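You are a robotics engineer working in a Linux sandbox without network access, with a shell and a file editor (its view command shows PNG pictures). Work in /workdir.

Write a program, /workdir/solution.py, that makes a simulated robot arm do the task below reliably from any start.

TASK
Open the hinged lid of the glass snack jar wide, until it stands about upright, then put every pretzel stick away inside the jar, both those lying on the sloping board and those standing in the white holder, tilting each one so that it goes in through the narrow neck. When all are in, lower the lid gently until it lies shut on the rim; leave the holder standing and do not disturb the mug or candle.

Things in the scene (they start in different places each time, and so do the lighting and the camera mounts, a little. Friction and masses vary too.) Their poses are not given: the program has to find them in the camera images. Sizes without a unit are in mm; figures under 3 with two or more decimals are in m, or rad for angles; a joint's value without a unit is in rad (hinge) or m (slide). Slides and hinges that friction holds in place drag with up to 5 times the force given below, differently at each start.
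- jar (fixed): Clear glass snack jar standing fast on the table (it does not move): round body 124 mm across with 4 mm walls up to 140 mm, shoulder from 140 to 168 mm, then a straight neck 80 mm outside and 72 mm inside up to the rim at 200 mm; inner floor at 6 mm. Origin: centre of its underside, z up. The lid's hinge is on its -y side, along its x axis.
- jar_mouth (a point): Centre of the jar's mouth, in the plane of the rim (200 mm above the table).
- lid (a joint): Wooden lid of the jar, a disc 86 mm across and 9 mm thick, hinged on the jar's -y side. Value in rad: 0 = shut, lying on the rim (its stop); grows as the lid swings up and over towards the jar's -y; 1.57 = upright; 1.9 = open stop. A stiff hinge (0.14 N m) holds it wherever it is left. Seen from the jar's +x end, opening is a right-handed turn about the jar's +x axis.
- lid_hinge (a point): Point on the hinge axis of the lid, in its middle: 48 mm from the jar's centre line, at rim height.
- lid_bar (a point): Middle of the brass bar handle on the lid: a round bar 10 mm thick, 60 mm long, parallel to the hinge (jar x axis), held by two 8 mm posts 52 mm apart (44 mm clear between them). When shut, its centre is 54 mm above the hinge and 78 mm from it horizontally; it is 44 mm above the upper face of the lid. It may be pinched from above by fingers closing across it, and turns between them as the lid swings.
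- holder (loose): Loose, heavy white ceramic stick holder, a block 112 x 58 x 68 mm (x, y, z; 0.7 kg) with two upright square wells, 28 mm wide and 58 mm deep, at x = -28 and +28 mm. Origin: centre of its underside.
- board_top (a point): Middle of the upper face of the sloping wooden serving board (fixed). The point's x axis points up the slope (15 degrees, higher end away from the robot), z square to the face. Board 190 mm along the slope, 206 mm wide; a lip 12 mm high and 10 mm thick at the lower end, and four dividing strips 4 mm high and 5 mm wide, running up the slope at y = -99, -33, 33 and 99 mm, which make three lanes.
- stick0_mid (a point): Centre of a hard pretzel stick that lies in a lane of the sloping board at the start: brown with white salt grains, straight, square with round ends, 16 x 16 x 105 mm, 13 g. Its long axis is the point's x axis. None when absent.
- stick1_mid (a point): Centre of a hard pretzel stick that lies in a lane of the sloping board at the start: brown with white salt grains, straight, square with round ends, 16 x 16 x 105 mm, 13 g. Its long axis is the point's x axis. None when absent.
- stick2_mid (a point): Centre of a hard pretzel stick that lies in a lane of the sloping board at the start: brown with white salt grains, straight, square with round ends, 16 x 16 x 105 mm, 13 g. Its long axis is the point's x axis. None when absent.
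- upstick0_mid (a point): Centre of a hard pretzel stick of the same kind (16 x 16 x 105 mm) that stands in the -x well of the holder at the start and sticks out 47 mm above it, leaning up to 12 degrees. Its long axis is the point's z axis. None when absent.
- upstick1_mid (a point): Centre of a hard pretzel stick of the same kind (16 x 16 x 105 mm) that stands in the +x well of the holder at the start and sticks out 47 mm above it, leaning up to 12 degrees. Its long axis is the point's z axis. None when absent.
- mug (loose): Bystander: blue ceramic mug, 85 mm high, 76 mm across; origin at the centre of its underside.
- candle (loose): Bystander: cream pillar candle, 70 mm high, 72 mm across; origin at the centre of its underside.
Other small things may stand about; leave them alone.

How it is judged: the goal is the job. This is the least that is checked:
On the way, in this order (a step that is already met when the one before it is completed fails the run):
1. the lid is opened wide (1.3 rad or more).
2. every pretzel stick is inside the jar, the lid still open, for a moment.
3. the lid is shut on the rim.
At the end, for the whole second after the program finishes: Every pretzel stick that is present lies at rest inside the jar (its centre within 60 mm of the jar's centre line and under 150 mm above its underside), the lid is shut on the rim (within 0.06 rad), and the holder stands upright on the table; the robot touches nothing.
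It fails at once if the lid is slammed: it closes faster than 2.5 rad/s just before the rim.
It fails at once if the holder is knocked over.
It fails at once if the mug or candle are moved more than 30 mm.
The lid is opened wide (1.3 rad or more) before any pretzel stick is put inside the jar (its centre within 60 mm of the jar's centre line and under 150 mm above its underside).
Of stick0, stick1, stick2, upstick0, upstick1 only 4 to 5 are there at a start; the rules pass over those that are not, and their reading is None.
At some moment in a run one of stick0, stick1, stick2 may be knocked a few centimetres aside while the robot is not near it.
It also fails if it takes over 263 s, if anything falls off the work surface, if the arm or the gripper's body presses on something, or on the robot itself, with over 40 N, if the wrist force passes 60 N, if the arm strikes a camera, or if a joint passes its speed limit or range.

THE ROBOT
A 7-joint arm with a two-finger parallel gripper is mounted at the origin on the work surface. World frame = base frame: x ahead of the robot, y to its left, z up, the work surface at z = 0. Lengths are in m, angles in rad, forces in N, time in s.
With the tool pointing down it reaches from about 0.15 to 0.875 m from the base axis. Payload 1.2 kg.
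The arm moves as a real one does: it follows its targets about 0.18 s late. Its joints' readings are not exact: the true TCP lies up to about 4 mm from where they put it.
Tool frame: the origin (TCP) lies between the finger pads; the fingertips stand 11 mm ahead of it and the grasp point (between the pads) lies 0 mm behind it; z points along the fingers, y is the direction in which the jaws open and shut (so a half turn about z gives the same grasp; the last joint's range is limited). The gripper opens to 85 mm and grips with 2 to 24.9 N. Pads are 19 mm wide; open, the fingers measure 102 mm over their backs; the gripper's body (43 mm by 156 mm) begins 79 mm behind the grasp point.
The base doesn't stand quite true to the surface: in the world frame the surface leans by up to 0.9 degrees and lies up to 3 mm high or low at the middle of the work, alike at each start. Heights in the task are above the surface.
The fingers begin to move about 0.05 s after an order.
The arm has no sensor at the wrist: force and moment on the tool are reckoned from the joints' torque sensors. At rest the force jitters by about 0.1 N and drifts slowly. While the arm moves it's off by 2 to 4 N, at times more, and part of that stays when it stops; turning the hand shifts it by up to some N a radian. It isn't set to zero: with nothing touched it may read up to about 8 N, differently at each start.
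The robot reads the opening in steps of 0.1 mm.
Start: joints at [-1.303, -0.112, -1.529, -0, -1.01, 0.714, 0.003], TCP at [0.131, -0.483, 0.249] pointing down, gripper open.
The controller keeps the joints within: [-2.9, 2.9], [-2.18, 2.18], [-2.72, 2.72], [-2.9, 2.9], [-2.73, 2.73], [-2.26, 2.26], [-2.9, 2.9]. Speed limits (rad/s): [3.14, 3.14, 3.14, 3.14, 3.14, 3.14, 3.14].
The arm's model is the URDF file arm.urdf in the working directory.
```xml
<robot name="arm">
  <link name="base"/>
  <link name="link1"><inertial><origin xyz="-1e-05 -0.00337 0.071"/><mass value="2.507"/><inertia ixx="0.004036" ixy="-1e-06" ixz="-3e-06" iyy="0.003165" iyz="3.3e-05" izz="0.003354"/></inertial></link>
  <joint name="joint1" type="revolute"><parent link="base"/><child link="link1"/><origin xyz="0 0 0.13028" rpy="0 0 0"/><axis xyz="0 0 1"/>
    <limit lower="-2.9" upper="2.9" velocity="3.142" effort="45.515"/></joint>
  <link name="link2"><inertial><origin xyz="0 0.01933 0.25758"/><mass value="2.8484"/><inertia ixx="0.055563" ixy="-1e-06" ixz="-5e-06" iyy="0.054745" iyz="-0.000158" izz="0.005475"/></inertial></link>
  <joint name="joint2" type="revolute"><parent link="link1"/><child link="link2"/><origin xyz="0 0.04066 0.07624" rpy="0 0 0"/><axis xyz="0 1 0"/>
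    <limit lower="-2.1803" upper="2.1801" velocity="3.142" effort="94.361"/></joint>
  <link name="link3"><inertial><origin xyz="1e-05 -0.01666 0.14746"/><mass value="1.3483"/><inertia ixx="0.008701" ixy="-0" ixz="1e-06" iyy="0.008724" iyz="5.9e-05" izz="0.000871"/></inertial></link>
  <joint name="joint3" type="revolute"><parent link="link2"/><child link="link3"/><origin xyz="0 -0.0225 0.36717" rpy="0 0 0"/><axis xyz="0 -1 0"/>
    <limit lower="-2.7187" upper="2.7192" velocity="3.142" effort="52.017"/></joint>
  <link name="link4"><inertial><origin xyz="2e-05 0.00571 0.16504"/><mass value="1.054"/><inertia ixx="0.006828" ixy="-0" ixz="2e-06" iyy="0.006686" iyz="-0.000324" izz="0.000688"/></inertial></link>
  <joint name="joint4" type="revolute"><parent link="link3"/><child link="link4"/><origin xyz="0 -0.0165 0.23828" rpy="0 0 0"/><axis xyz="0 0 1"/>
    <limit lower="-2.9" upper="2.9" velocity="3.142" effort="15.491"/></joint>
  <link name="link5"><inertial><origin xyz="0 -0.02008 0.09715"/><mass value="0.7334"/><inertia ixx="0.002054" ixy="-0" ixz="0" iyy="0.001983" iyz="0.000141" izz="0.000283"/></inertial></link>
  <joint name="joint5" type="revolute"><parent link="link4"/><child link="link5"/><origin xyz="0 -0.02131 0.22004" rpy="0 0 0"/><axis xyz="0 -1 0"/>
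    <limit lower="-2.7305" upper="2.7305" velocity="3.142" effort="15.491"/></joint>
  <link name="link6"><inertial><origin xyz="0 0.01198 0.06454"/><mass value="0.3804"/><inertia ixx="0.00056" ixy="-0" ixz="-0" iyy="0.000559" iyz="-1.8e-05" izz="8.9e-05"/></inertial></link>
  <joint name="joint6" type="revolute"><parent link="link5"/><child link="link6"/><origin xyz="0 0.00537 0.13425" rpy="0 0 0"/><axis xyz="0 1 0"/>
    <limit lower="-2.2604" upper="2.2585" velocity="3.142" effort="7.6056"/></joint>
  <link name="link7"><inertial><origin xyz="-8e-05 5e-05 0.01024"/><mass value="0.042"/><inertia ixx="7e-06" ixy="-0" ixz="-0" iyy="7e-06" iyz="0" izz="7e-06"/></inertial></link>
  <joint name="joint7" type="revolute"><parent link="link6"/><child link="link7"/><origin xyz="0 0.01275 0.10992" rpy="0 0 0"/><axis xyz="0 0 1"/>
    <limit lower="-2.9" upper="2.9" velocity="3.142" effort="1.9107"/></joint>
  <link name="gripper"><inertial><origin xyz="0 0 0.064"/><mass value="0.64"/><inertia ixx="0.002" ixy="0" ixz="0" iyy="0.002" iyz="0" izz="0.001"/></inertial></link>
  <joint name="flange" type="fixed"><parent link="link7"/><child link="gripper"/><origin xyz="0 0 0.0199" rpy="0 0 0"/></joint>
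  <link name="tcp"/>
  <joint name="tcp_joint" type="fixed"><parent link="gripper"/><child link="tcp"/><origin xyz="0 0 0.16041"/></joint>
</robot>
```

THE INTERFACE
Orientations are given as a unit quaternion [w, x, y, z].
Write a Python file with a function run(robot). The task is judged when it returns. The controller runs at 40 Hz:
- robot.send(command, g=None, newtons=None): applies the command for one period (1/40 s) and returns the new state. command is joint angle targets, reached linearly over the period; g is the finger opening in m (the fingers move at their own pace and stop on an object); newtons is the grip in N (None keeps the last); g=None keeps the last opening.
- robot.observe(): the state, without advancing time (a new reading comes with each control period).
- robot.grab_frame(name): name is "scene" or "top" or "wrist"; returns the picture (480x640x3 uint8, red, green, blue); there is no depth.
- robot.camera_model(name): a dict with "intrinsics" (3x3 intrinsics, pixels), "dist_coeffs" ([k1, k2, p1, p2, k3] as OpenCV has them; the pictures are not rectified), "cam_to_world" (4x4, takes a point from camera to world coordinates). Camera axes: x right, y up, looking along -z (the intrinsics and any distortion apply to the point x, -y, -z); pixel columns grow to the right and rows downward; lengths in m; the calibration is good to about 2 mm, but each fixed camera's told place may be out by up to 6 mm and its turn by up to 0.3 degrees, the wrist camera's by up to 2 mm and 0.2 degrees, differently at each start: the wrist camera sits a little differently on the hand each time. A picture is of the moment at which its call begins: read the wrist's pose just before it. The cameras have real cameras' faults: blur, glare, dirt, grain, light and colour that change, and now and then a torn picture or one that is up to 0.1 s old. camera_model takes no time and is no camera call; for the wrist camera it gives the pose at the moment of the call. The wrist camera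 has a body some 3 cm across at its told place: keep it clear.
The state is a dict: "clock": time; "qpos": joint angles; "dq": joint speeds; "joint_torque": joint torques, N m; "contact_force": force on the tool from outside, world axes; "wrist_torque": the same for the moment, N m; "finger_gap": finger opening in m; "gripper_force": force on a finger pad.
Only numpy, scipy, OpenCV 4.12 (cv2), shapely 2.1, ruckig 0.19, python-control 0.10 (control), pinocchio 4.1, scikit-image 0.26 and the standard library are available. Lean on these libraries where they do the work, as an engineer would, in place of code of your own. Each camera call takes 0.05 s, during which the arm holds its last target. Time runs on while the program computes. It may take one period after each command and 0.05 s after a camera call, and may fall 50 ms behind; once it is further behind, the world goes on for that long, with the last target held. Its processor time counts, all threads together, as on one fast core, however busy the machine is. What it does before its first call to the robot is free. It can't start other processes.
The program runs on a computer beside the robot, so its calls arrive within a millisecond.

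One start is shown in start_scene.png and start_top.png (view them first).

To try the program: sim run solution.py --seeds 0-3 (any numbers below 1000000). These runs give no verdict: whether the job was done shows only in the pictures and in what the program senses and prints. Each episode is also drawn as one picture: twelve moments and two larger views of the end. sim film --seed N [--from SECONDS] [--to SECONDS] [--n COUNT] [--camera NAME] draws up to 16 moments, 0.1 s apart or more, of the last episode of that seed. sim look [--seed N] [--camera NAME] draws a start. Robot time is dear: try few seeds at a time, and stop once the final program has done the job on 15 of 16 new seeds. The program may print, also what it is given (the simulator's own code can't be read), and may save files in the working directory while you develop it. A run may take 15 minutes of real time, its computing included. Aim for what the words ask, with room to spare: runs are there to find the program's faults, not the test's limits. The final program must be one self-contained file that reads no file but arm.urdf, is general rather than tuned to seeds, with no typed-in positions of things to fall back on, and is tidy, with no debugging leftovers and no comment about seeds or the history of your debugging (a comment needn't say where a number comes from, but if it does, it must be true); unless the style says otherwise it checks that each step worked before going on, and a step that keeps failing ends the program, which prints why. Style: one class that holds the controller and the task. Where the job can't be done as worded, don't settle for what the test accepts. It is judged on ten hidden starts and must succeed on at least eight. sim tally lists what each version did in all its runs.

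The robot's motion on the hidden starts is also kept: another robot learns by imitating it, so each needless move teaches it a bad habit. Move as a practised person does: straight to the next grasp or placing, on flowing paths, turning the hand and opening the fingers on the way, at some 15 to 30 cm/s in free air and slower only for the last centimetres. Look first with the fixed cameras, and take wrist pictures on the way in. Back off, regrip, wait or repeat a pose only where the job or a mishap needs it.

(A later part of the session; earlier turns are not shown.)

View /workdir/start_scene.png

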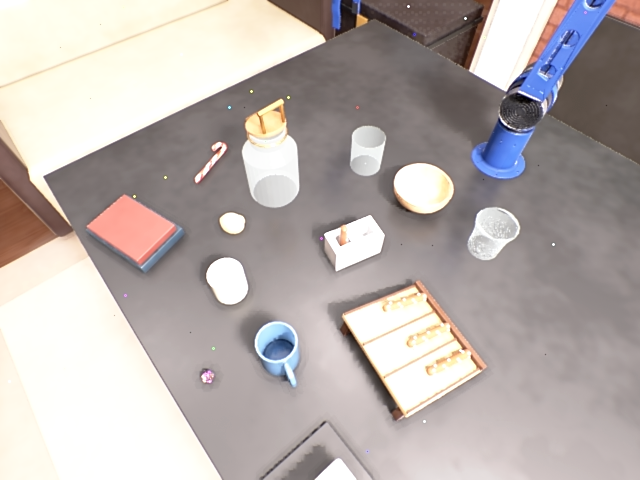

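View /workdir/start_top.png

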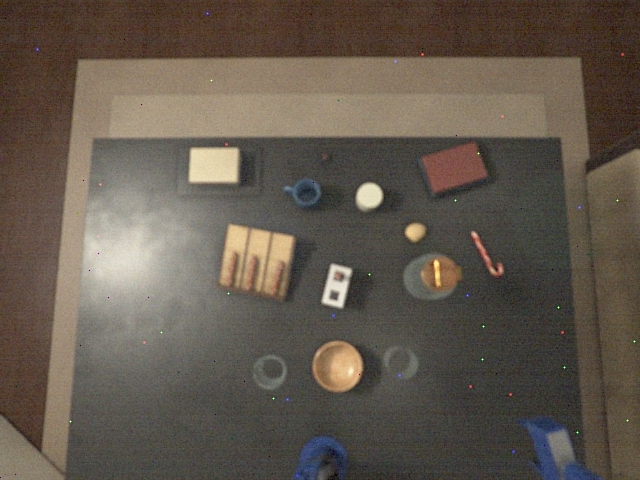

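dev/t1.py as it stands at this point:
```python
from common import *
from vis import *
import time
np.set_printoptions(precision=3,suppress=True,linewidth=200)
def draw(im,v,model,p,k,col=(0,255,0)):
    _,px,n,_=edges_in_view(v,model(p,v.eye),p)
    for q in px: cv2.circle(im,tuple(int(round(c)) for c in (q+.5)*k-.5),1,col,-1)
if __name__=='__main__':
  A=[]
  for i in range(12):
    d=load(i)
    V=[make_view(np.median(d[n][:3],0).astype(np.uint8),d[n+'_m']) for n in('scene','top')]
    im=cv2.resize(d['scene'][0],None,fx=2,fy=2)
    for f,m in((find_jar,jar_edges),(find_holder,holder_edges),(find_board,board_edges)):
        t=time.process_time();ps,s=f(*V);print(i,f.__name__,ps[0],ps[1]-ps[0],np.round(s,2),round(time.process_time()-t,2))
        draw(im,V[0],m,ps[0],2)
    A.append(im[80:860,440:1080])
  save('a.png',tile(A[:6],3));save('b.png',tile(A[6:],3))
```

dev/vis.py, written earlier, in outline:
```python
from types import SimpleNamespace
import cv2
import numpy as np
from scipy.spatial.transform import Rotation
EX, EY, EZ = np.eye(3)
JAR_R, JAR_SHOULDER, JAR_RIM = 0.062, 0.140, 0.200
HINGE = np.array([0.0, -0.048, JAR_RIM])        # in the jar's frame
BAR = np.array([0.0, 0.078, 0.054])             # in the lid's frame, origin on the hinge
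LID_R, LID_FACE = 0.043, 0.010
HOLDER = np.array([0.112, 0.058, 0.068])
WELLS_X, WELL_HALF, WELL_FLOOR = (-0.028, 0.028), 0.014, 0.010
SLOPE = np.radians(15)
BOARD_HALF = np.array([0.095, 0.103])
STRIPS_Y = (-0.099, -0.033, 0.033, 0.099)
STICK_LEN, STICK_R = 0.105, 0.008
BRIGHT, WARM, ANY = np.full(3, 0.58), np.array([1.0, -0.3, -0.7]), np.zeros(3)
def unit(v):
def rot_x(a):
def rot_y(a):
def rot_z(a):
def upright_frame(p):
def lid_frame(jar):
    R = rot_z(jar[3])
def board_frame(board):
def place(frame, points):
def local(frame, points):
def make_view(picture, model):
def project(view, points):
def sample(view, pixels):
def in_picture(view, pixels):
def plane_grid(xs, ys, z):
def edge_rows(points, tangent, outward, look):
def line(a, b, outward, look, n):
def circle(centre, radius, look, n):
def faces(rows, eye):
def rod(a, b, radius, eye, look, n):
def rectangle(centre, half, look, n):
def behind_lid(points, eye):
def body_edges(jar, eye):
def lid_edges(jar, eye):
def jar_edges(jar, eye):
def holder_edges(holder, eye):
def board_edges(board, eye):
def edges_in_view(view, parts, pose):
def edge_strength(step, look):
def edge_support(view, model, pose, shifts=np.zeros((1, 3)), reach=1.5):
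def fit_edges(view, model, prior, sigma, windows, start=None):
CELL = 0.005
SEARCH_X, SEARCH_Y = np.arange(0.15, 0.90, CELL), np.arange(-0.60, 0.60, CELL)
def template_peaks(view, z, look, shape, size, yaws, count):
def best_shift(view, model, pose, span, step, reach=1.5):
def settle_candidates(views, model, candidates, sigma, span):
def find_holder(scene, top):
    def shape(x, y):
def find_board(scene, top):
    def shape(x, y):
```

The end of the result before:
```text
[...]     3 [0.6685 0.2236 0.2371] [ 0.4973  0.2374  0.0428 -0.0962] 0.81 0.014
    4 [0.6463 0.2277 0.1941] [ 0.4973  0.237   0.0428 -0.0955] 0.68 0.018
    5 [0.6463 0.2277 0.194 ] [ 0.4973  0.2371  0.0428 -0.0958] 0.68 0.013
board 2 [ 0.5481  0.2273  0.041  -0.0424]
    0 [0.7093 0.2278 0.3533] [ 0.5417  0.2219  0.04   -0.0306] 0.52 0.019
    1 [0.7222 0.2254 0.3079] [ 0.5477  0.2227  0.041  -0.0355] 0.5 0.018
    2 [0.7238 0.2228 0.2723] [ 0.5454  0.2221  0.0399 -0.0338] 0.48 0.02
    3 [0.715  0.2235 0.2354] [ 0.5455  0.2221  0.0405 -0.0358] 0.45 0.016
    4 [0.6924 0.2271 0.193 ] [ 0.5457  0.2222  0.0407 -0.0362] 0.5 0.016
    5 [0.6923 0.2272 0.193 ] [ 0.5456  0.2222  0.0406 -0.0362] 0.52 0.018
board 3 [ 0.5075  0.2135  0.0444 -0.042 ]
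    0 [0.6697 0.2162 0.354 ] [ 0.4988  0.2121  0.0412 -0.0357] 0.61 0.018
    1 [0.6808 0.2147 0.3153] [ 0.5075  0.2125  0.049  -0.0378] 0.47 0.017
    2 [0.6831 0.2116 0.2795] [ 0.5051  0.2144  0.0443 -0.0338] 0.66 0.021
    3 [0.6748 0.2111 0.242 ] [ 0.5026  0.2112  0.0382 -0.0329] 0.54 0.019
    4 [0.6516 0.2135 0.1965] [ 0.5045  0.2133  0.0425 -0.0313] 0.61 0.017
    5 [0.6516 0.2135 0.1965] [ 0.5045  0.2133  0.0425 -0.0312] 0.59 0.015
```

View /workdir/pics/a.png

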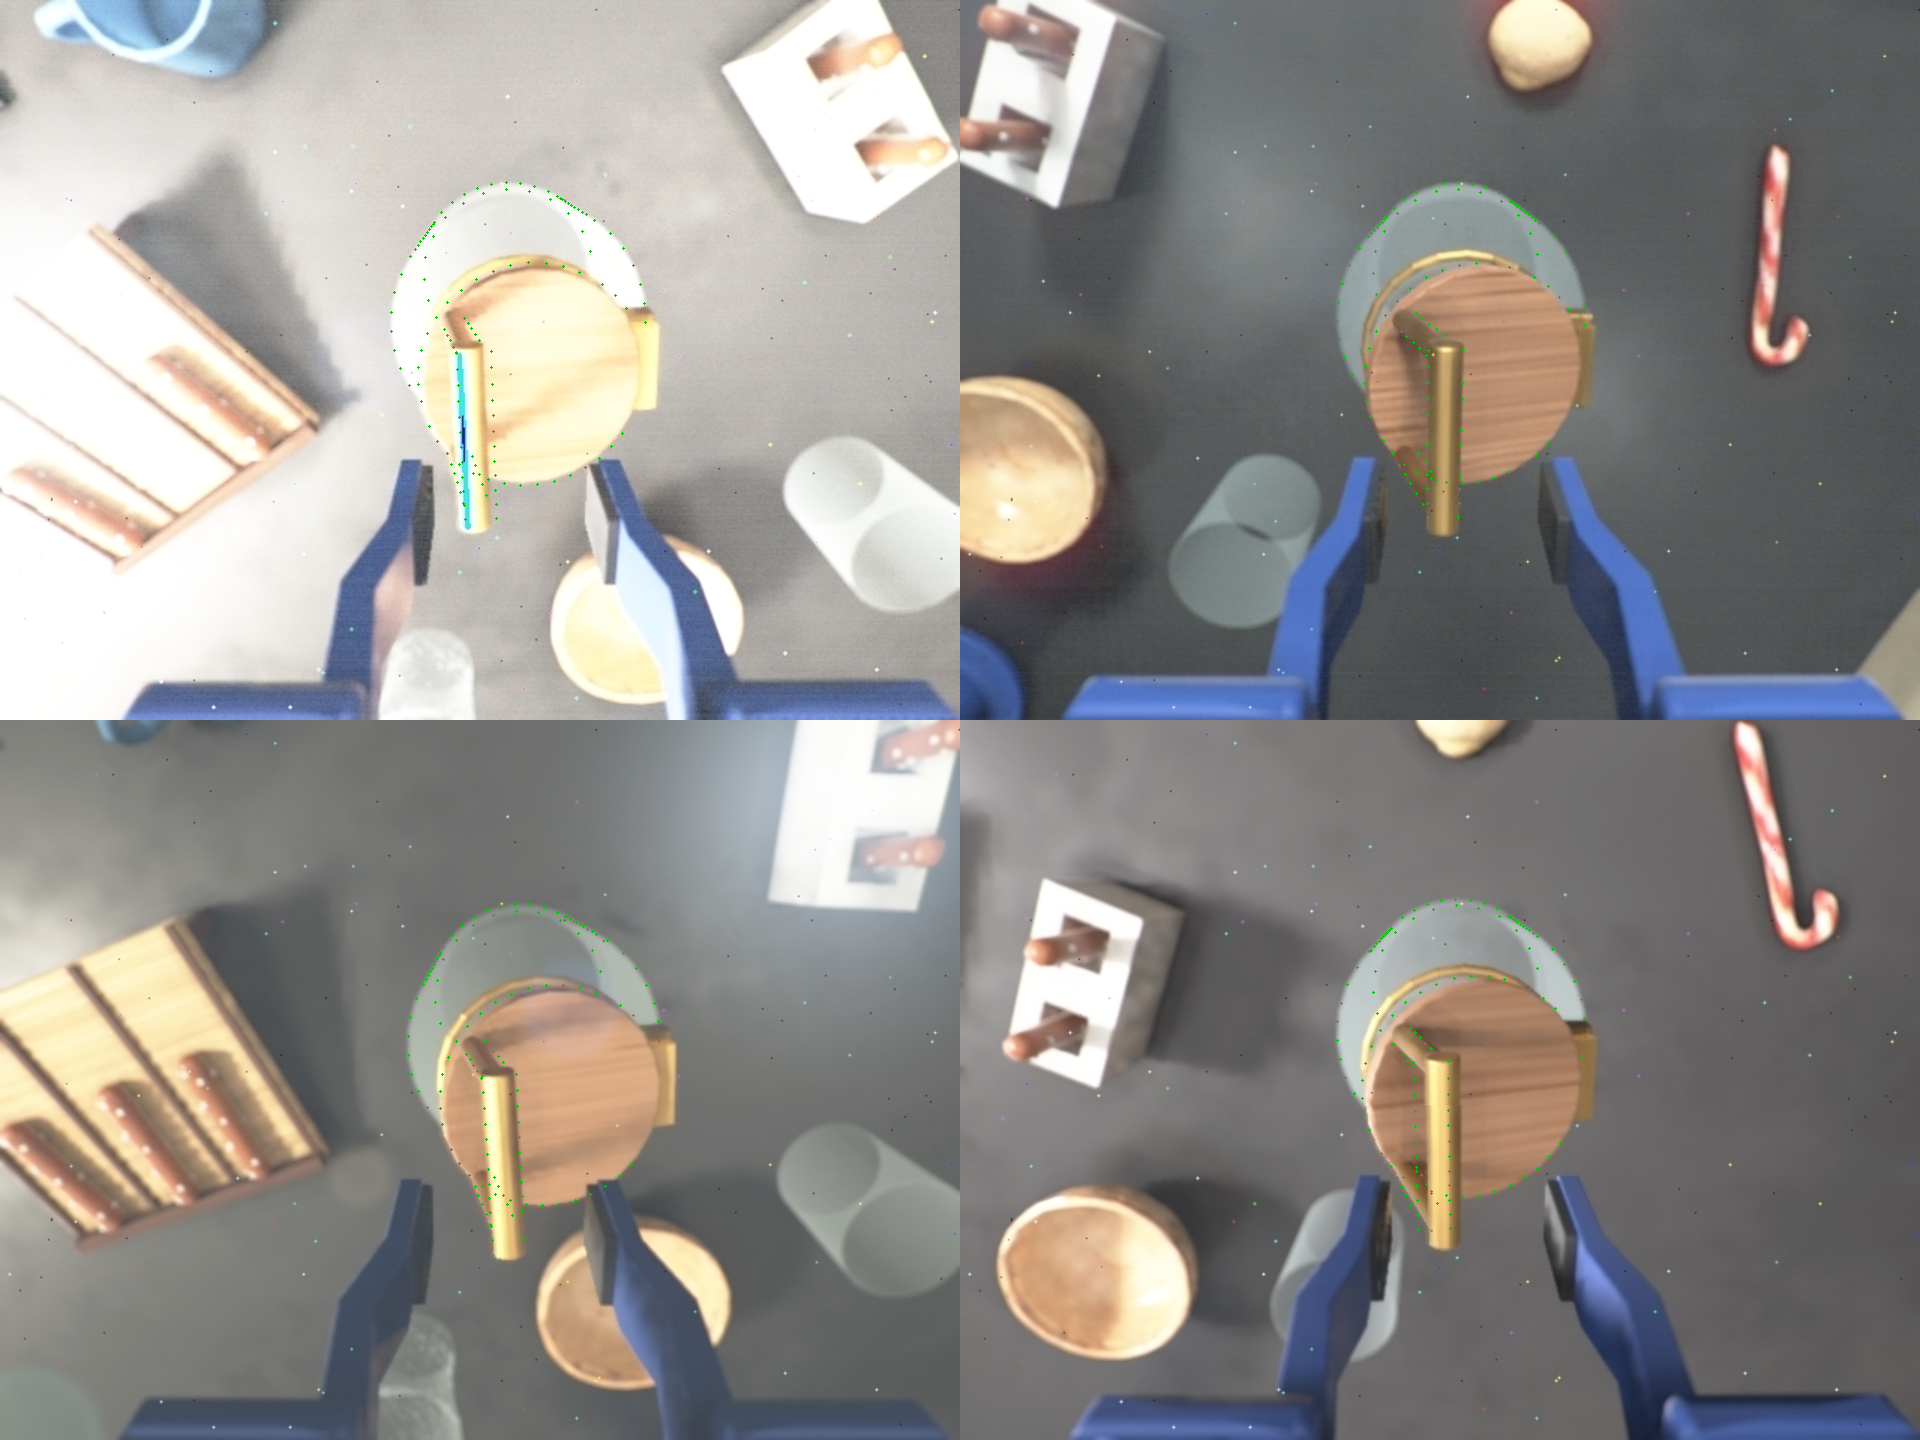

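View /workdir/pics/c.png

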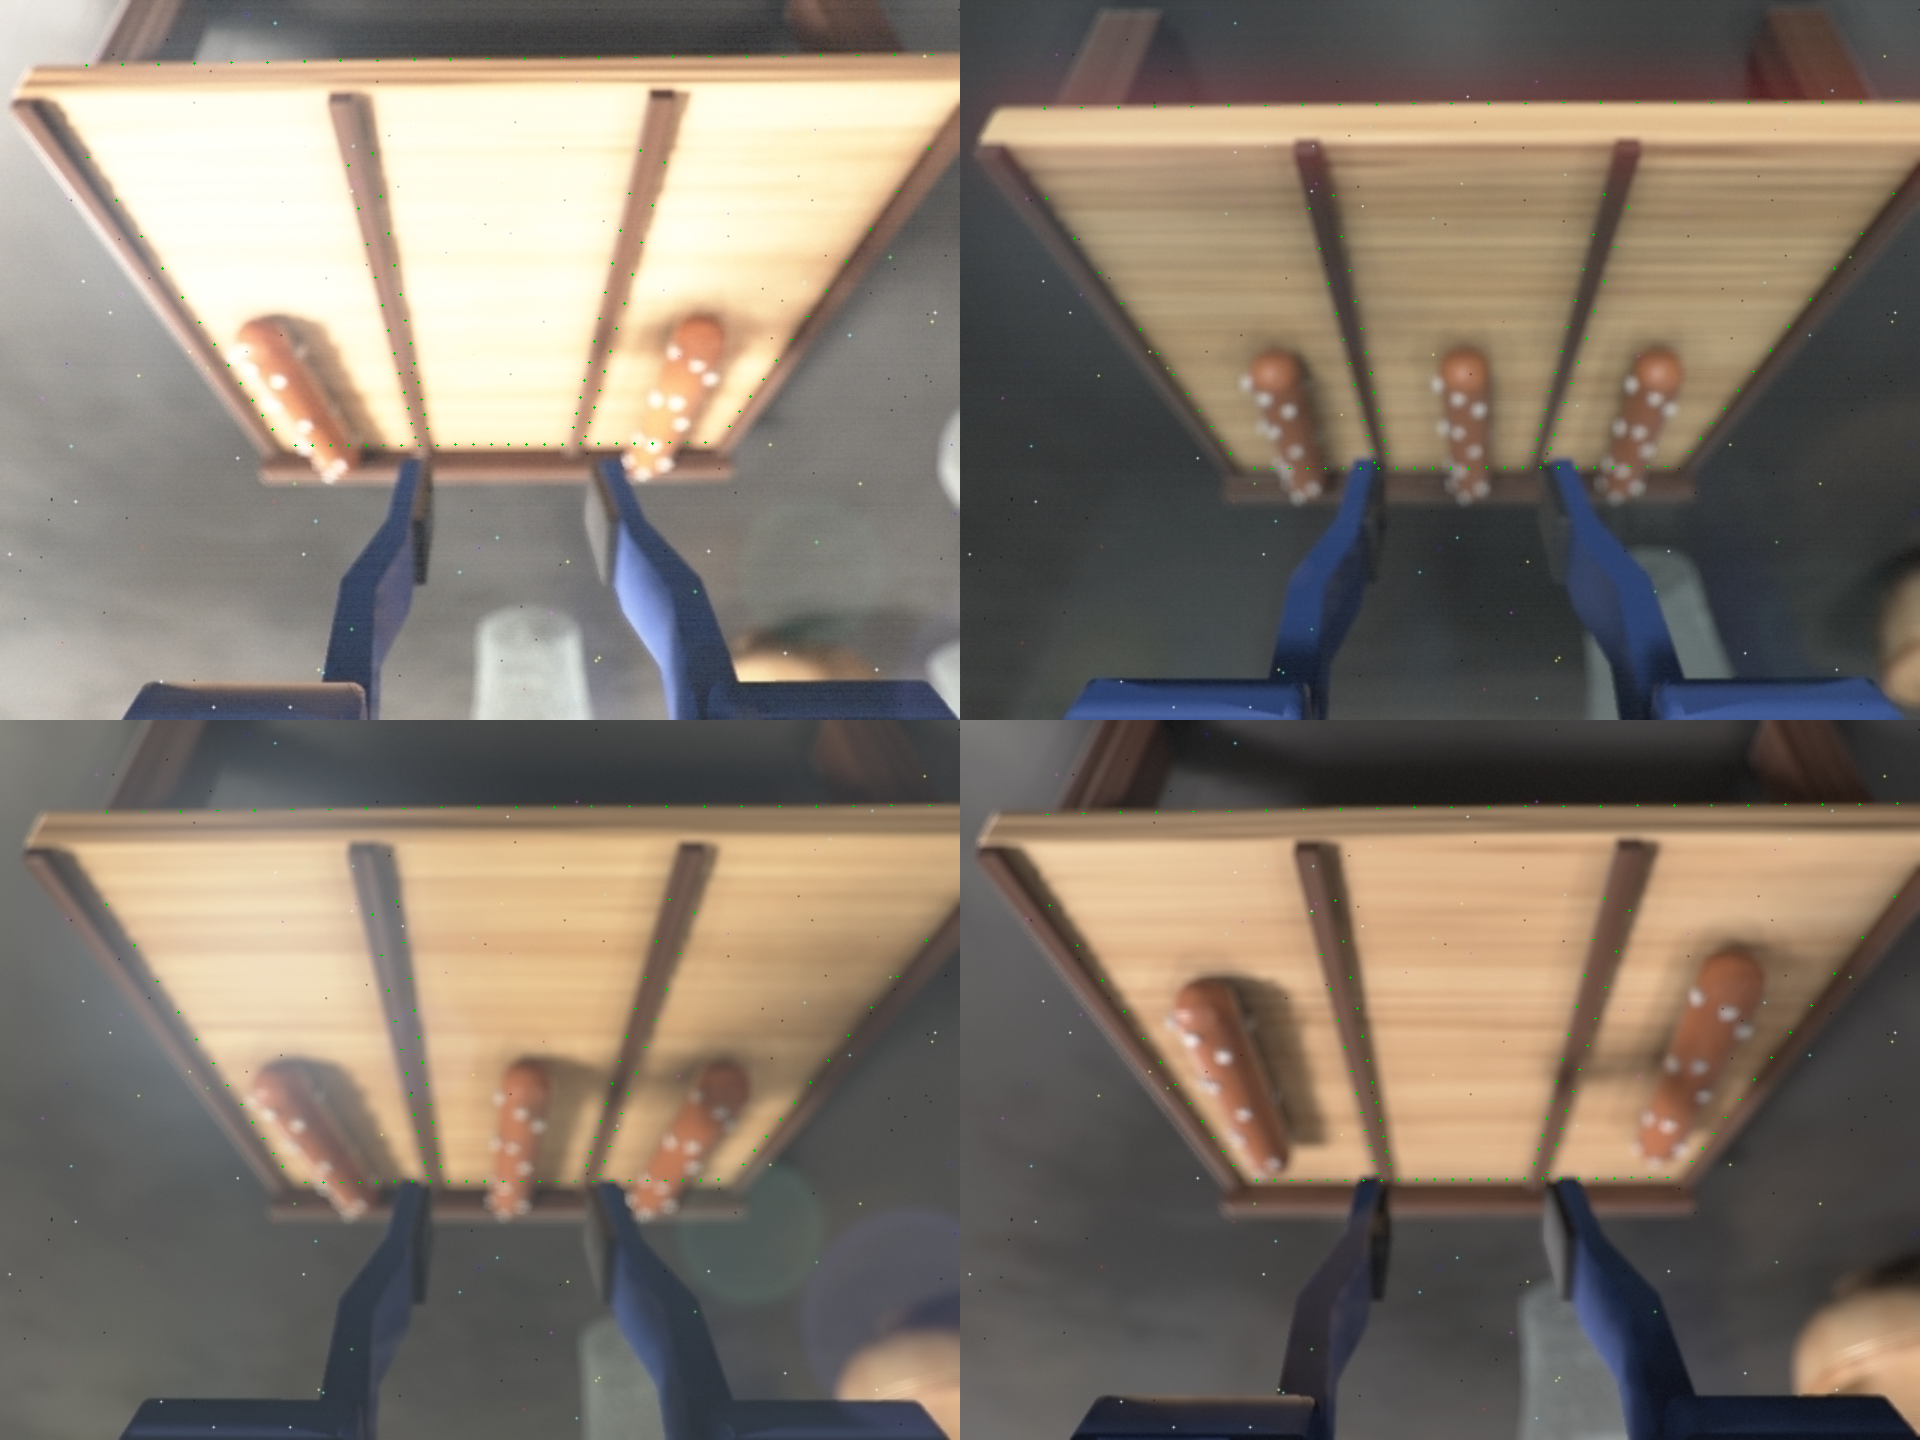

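```bash
cd /workdir/dev; cat > t3.py <<'E'
from t1 import *
A=[]
for i in (0,1,3,7,9,10):
    d=load(i)
    V=[make_view(np.median(d[n][:3],0).astype(np.uint8),d[n+'_m']) for n in('scene','top')]
    p=find_jar(*V)[0][0];c=project(V[0],p[:3]+[0,0,.22]).astype(int)
    im=cv2.resize(np.median(d['scene'],0).astype(np.uint8),None,fx=7,fy=7,interpolation=cv2.INTER_CUBIC);draw(im,V[0],jar_edges,p,7)
    A.append(im[(c[1]-40)*7:(c[1]+40)*7,(c[0]-40)*7:(c[0]+40)*7])
save('a.png',tile(A,3))
d=pickle.load(open(f'../data/w0.pkl','rb'))
for q,st in d['log'][118:142]: print(round(st['clock'],3),((st['qpos']-q)*1e3).round(1),st['contact_force'].round(1))
E
python t3.py
```

View /workdir/pics/a.png

```text
3.858 [-0.9  0.2  5.3  0.2 -0.8  4.8 -0.3] [-5.1 -0.1 -2. ]
3.883 [-1.   0.2  4.1  0.1 -0.6  3.7 -0.3] [-4.5  0.3 -2.4]
3.908 [-1.3  0.1  3.3  0.1 -0.4  2.8 -0.2] [-4.5  1.  -2.6]
3.933 [-1.5  0.1  2.6  0.1 -0.3  2.1 -0.2] [-5.6  1.6 -2.5]
3.958 [-1.9  0.1  2.1  0.1 -0.1  1.6 -0.2] [-5.5  1.3 -2.1]
3.983 [-2.3  0.1  1.8  0.1 -0.2  1.2 -0.2] [-5.4  1.8 -2.2]
4.008 [-2.7  0.1  1.4  0.  -0.   0.9 -0.2] [-5.3  2.3 -2.3]
4.033 [-3.4  0.1  1.3  0.1 -0.   0.6 -0.1] [-5.4  2.8 -2.2]
4.058 [-4.   0.1  1.   0.   0.   0.4 -0.1] [-5.3  3.3 -2.4]
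4.083 [-4.7  0.1  0.9  0.   0.   0.3 -0.1] [-4.9  2.9 -2.8]
4.108 [-5.5  0.1  0.8  0.   0.   0.2 -0.1] [-4.7  2.7 -2.7]
4.133 [-5.8  0.1  0.7 -0.9 -0.   0.2 -0. ] [-4.   1.1 -2.9]
4.158 [-5.5  0.1  0.6 -1.1  0.   0.1 -0. ] [-4.3  1.7 -2.9]
4.283 [-2.8  0.   0.2 -0.6  0.1  0.   0.2] [-3.2  0.8 -4.1]
4.308 [-2.6 -0.  -0.1 -0.5  0.2 -0.1  1.3] [-3.   1.  -4.8]
4.333 [-2.3 -0.  -1.  -0.5  0.5 -0.6  4.2] [-3.6  0.8 -4.7]
4.358 [-2.2 -0.2 -2.5 -0.7  0.7 -1.7 10. ] [-3.7  0.5 -5.1]
4.383 [-1.9 -0.5 -5.1 -0.5  1.3 -3.5 19.5] [-4.1  0.4 -5. ]
4.408 [-1.6 -0.8 -8.8 -0.5  2.1 -6.1 33. ] [-4.2  0.7 -5.3]
4.433 [ -1.2  -1.4 -13.8  -0.5   3.   -9.6  50.2] [-3.9  1.2 -4.8]
4.458 [ -1.   -2.1 -20.1  -0.5   4.2 -13.6  71. ] [-3.3  0.3 -4.4]
4.483 [ -0.6  -3.  -27.3  -0.6   5.6 -17.7  92.4] [-3.8  1.  -3.7]
4.508 [ -0.3  -3.7 -34.5  -0.5   6.5 -21.2 113.4] [-4.  -0.5 -4.1]
4.533 [  0.2  -4.5 -41.3  -0.4   7.5 -24.3 133.9] [-4.   0.2 -4.3]
```

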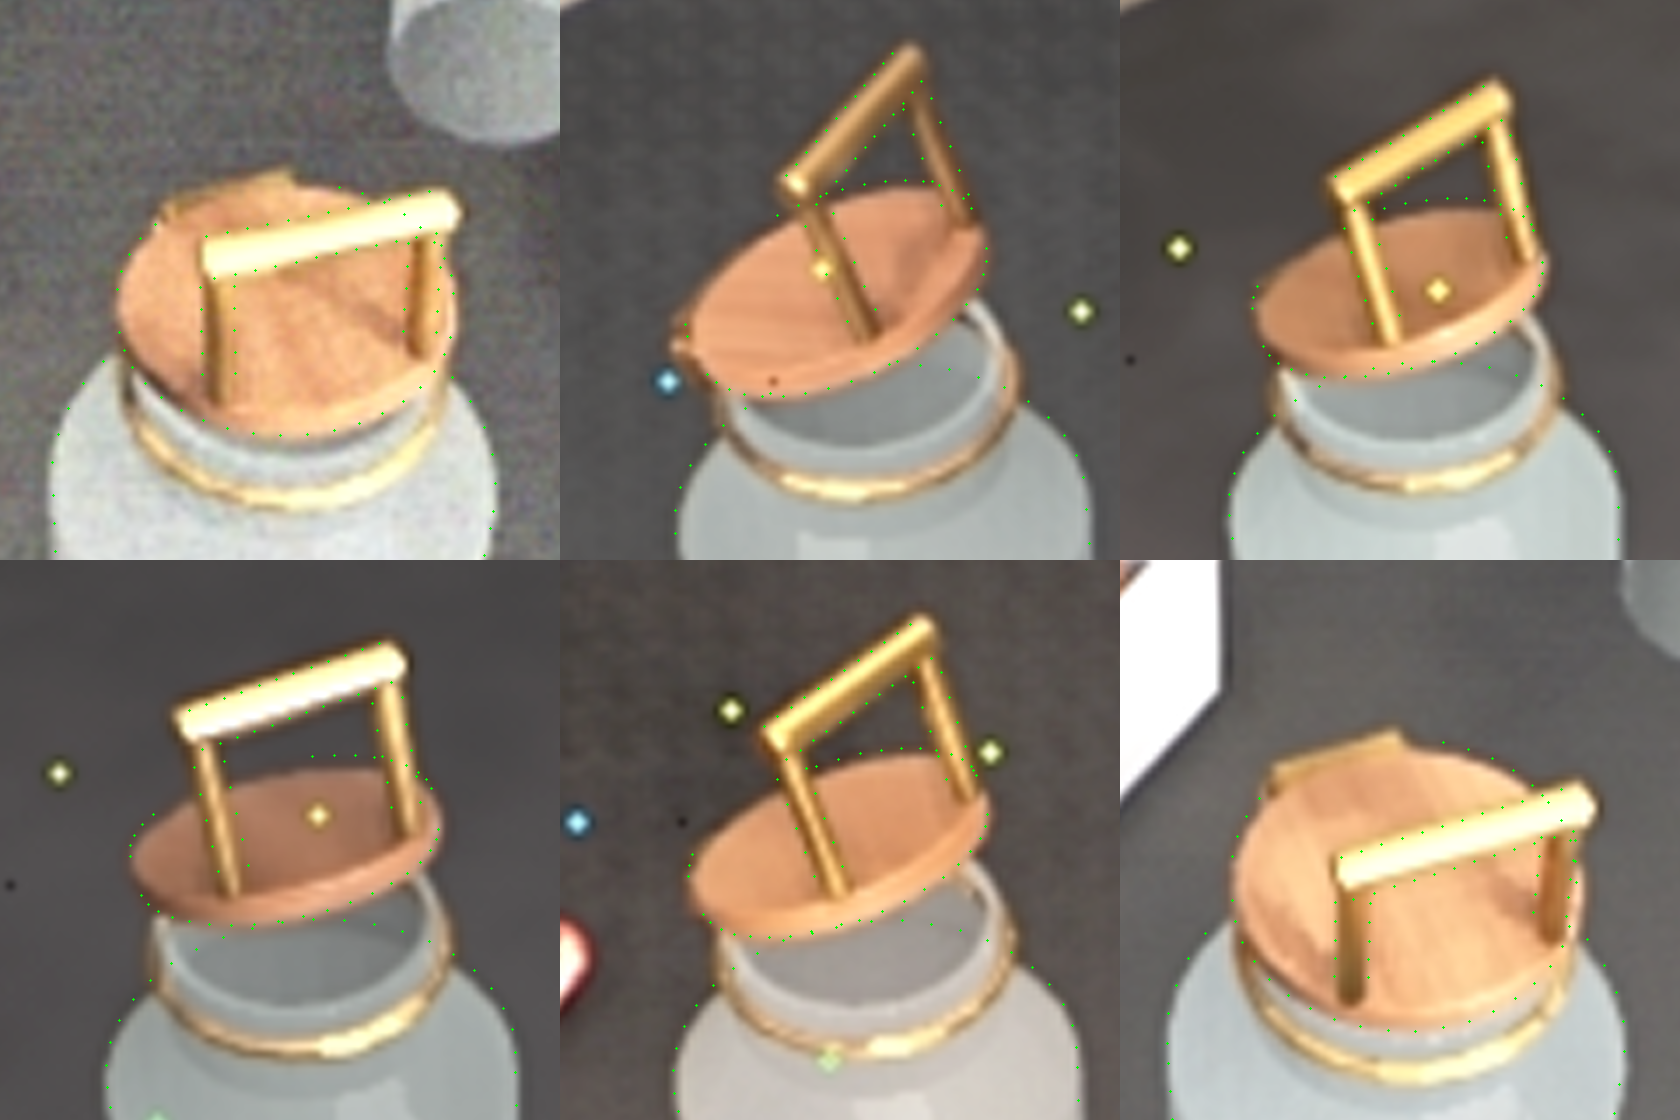

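```bash
cd /workdir/dev; cat > t4.py <<'E'
from t1 import *
import vis
np.set_printoptions(precision=4,suppress=True,linewidth=200)
def disc(j,e):
    f,r=lid_edges(j,e)[0];return body_edges(j,e)+[(f,r[r[:,3].any(1)])]
def bar(j,e):
    f,r=lid_edges(j,e)[0];return body_edges(j,e)+[(f,r[~r[:,3].any(1)])]
for i in range(12):
    d=load(i)
    V=[make_view(np.median(d[n],0).astype(np.uint8),d[n+'_m']) for n in('scene','top')]
    p=find_jar(*V)[0][0]
    print(i,p,*[fit_edges(V[0],m,p,[.01,.01,.003,.3,.3],(6,6,5,4,3,3)) for m in (disc,bar,jar_edges)],sep='\n   ')
# board edge offsets
for i in range(4):
    d=pickle.load(open(f'../data/w{i}.pkl','rb'));P=[p for p in d['pics'] if p[0]=='board']
    for k in (3,5):
        v=make_view(P[k][3],P[k][2]);p=best_shift(v,board_edges,d['board'],.015,.0025,3)[0]
        p,a=fit_edges(v,board_edges,d['board'],[.01,.01,.01,.1],(12,8,5,4,3),p)
        xs=np.arange(-.115,-.07,.0005);g=plane_grid(xs,np.r_[-.045,-.04,-.025,.025,.04,.045],0.)
        pr=sample(v,project(v,place(board_frame(p),g))).mean((1,2));print(i,k,xs[np.argmax(np.gradient(pr))])
E
python t4.py
```

```text
0
   [ 0.5353 -0.0526 -0.0001 -0.4119  0.1551]
   (array([ 0.533 , -0.0549, -0.0003, -0.4755,  0.1004]), np.float64(0.7239614593026774))
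   (array([ 0.5336, -0.0552,  0.0001, -0.4104,  0.1309]), np.float64(0.7180077092216673))
   (array([ 0.535 , -0.0529, -0.0002, -0.4124,  0.1525]), np.float64(0.7105703910870028))
1
   [ 0.5105 -0.2873 -0.002   0.3847  0.3012]
   (array([ 0.5088, -0.2902, -0.0035,  0.4333,  0.284 ]), np.float64(0.6214233342122364))
   (array([ 0.5087, -0.2902, -0.0028,  0.3676,  0.2923]), np.float64(0.6003217953508504))
   (array([ 0.5099, -0.2881, -0.0039,  0.39  ,  0.3106]), np.float64(0.6372561568582601))
2
   [ 0.5004 -0.0462 -0.0006 -0.3927  0.1494]
   (array([ 0.5001, -0.0462, -0.0006, -0.4598,  0.1084]), np.float64(0.6696402068367527))
   (array([ 0.5004, -0.0463, -0.0005, -0.3711,  0.1501]), np.float64(0.6952158206951672))
   (array([ 0.5004, -0.0462, -0.0007, -0.3729,  0.151 ]), np.float64(0.7175831624040679))
3
   [ 0.4854 -0.2895  0.0003  0.075   0.2806]
   (array([ 0.485 , -0.2907, -0.0019, -0.0541,  0.2691]), np.float64(0.6777781784620807))
   (array([ 0.4856, -0.2898,  0.0009,  0.0817,  0.2796]), np.float64(0.7225263725782767))
   (array([ 0.4854, -0.2893,  0.0004,  0.0767,  0.282 ]), np.float64(0.7341636755608646))
4
   [ 0.5668 -0.043  -0.0004 -0.3285  0.1464]
   (array([ 0.5661, -0.0434, -0.0004, -0.4518,  0.1119]), np.float64(0.7251804043299234))
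   (array([ 0.5664, -0.0433,  0.0003, -0.3626,  0.1516]), np.float64(0.6893840893836203))
   (array([ 0.5666, -0.0427, -0.0012, -0.3626,  0.1641]), np.float64(0.755922165120611))
5
   [ 0.4813 -0.2958 -0.0007 -0.1721  0.1668]
   (array([ 0.4805, -0.2969, -0.0021, -0.2217,  0.1569]), np.float64(0.7208462167469626))
   (array([ 0.4811, -0.2967, -0.0008, -0.1121,  0.1733]), np.float64(0.6900817924940871))
   (array([ 0.4809, -0.2961, -0.0019, -0.1398,  0.1753]), np.float64(0.6914318941907696))
6
   [ 0.5322 -0.0484  0.0002 -0.1365  0.2782]
   (array([ 0.5328, -0.0484, -0.0005, -0.254 ,  0.282 ]), np.float64(0.7416637146413545))
   (array([ 0.5329, -0.0486,  0.0007, -0.0991,  0.3051]), np.float64(0.6766709665043406))
   (array([ 0.5324, -0.0484,  0.0007, -0.1282,  0.2749]), np.float64(0.6952232932754818))
7
   [ 0.5002 -0.2739 -0.     -0.1895  0.3018]
   (array([ 0.5001, -0.2749, -0.0014, -0.2511,  0.2938]), np.float64(0.6708090308601606))
   (array([ 0.5003, -0.2742,  0.0005, -0.2022,  0.3007]), np.float64(0.6866124483766914))
   (array([ 0.5004, -0.2736, -0.0012, -0.203 ,  0.3146]), np.float64(0.7233522517829201))
8
   [ 0.5135 -0.0237 -0.0011  0.2366  0.0964]
   (array([ 0.5121, -0.0248, -0.0015,  0.1799,  0.0422]), np.float64(0.6362828822123356))
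   (array([ 0.5124, -0.0247, -0.0004,  0.2204,  0.0919]), np.float64(0.7018329635431717))
   (array([ 0.5136, -0.023 , -0.0021,  0.2281,  0.1122]), np.float64(0.6742876858859201))
9
   [ 0.5445 -0.2707 -0.0016  0.2059  0.3379]
   (array([ 0.5436, -0.2725, -0.0041,  0.1719,  0.3282]), np.float64(0.6721570858584458))
   (array([ 0.5439, -0.2719, -0.0017,  0.1979,  0.3363]), np.float64(0.6449235317862765))
   (array([ 0.544 , -0.2712, -0.0031,  0.2184,  0.3466]), np.float64(0.69243823026391))
10
   [ 0.5724 -0.0518 -0.0009 -0.2682  0.0086]
   (array([ 0.5721, -0.052 , -0.0023, -0.2846,  0.0128]), np.float64(0.7112094581174072))
   (array([ 0.5725, -0.0521, -0.0007, -0.2628,  0.0118]), np.float64(0.7475918561214572))
   (array([ 0.5723, -0.0517, -0.0022, -0.2676,  0.0238]), np.float64(0.7411920421441761))
11
   [ 0.4852 -0.0466 -0.0004 -0.3871  0.1205]
   (array([ 0.4846, -0.0468, -0.001 , -0.4405,  0.1007]), np.float64(0.7196643617600513))
   (array([ 0.4849, -0.0468, -0.0005, -0.4013,  0.1386]), np.float64(0.733674564967575))
   (array([ 0.4851, -0.0463, -0.0016, -0.3916,  0.1315]), np.float64(0.7634544730265967))
0 3 -0.08499999999999998
0 5 -0.08899999999999998
1 3 -0.08699999999999998
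1 5 -0.07649999999999997
2 3 -0.08849999999999998
2 5 -0.08549999999999998
3 3 -0.08749999999999998
3 5 -0.08399999999999998
```

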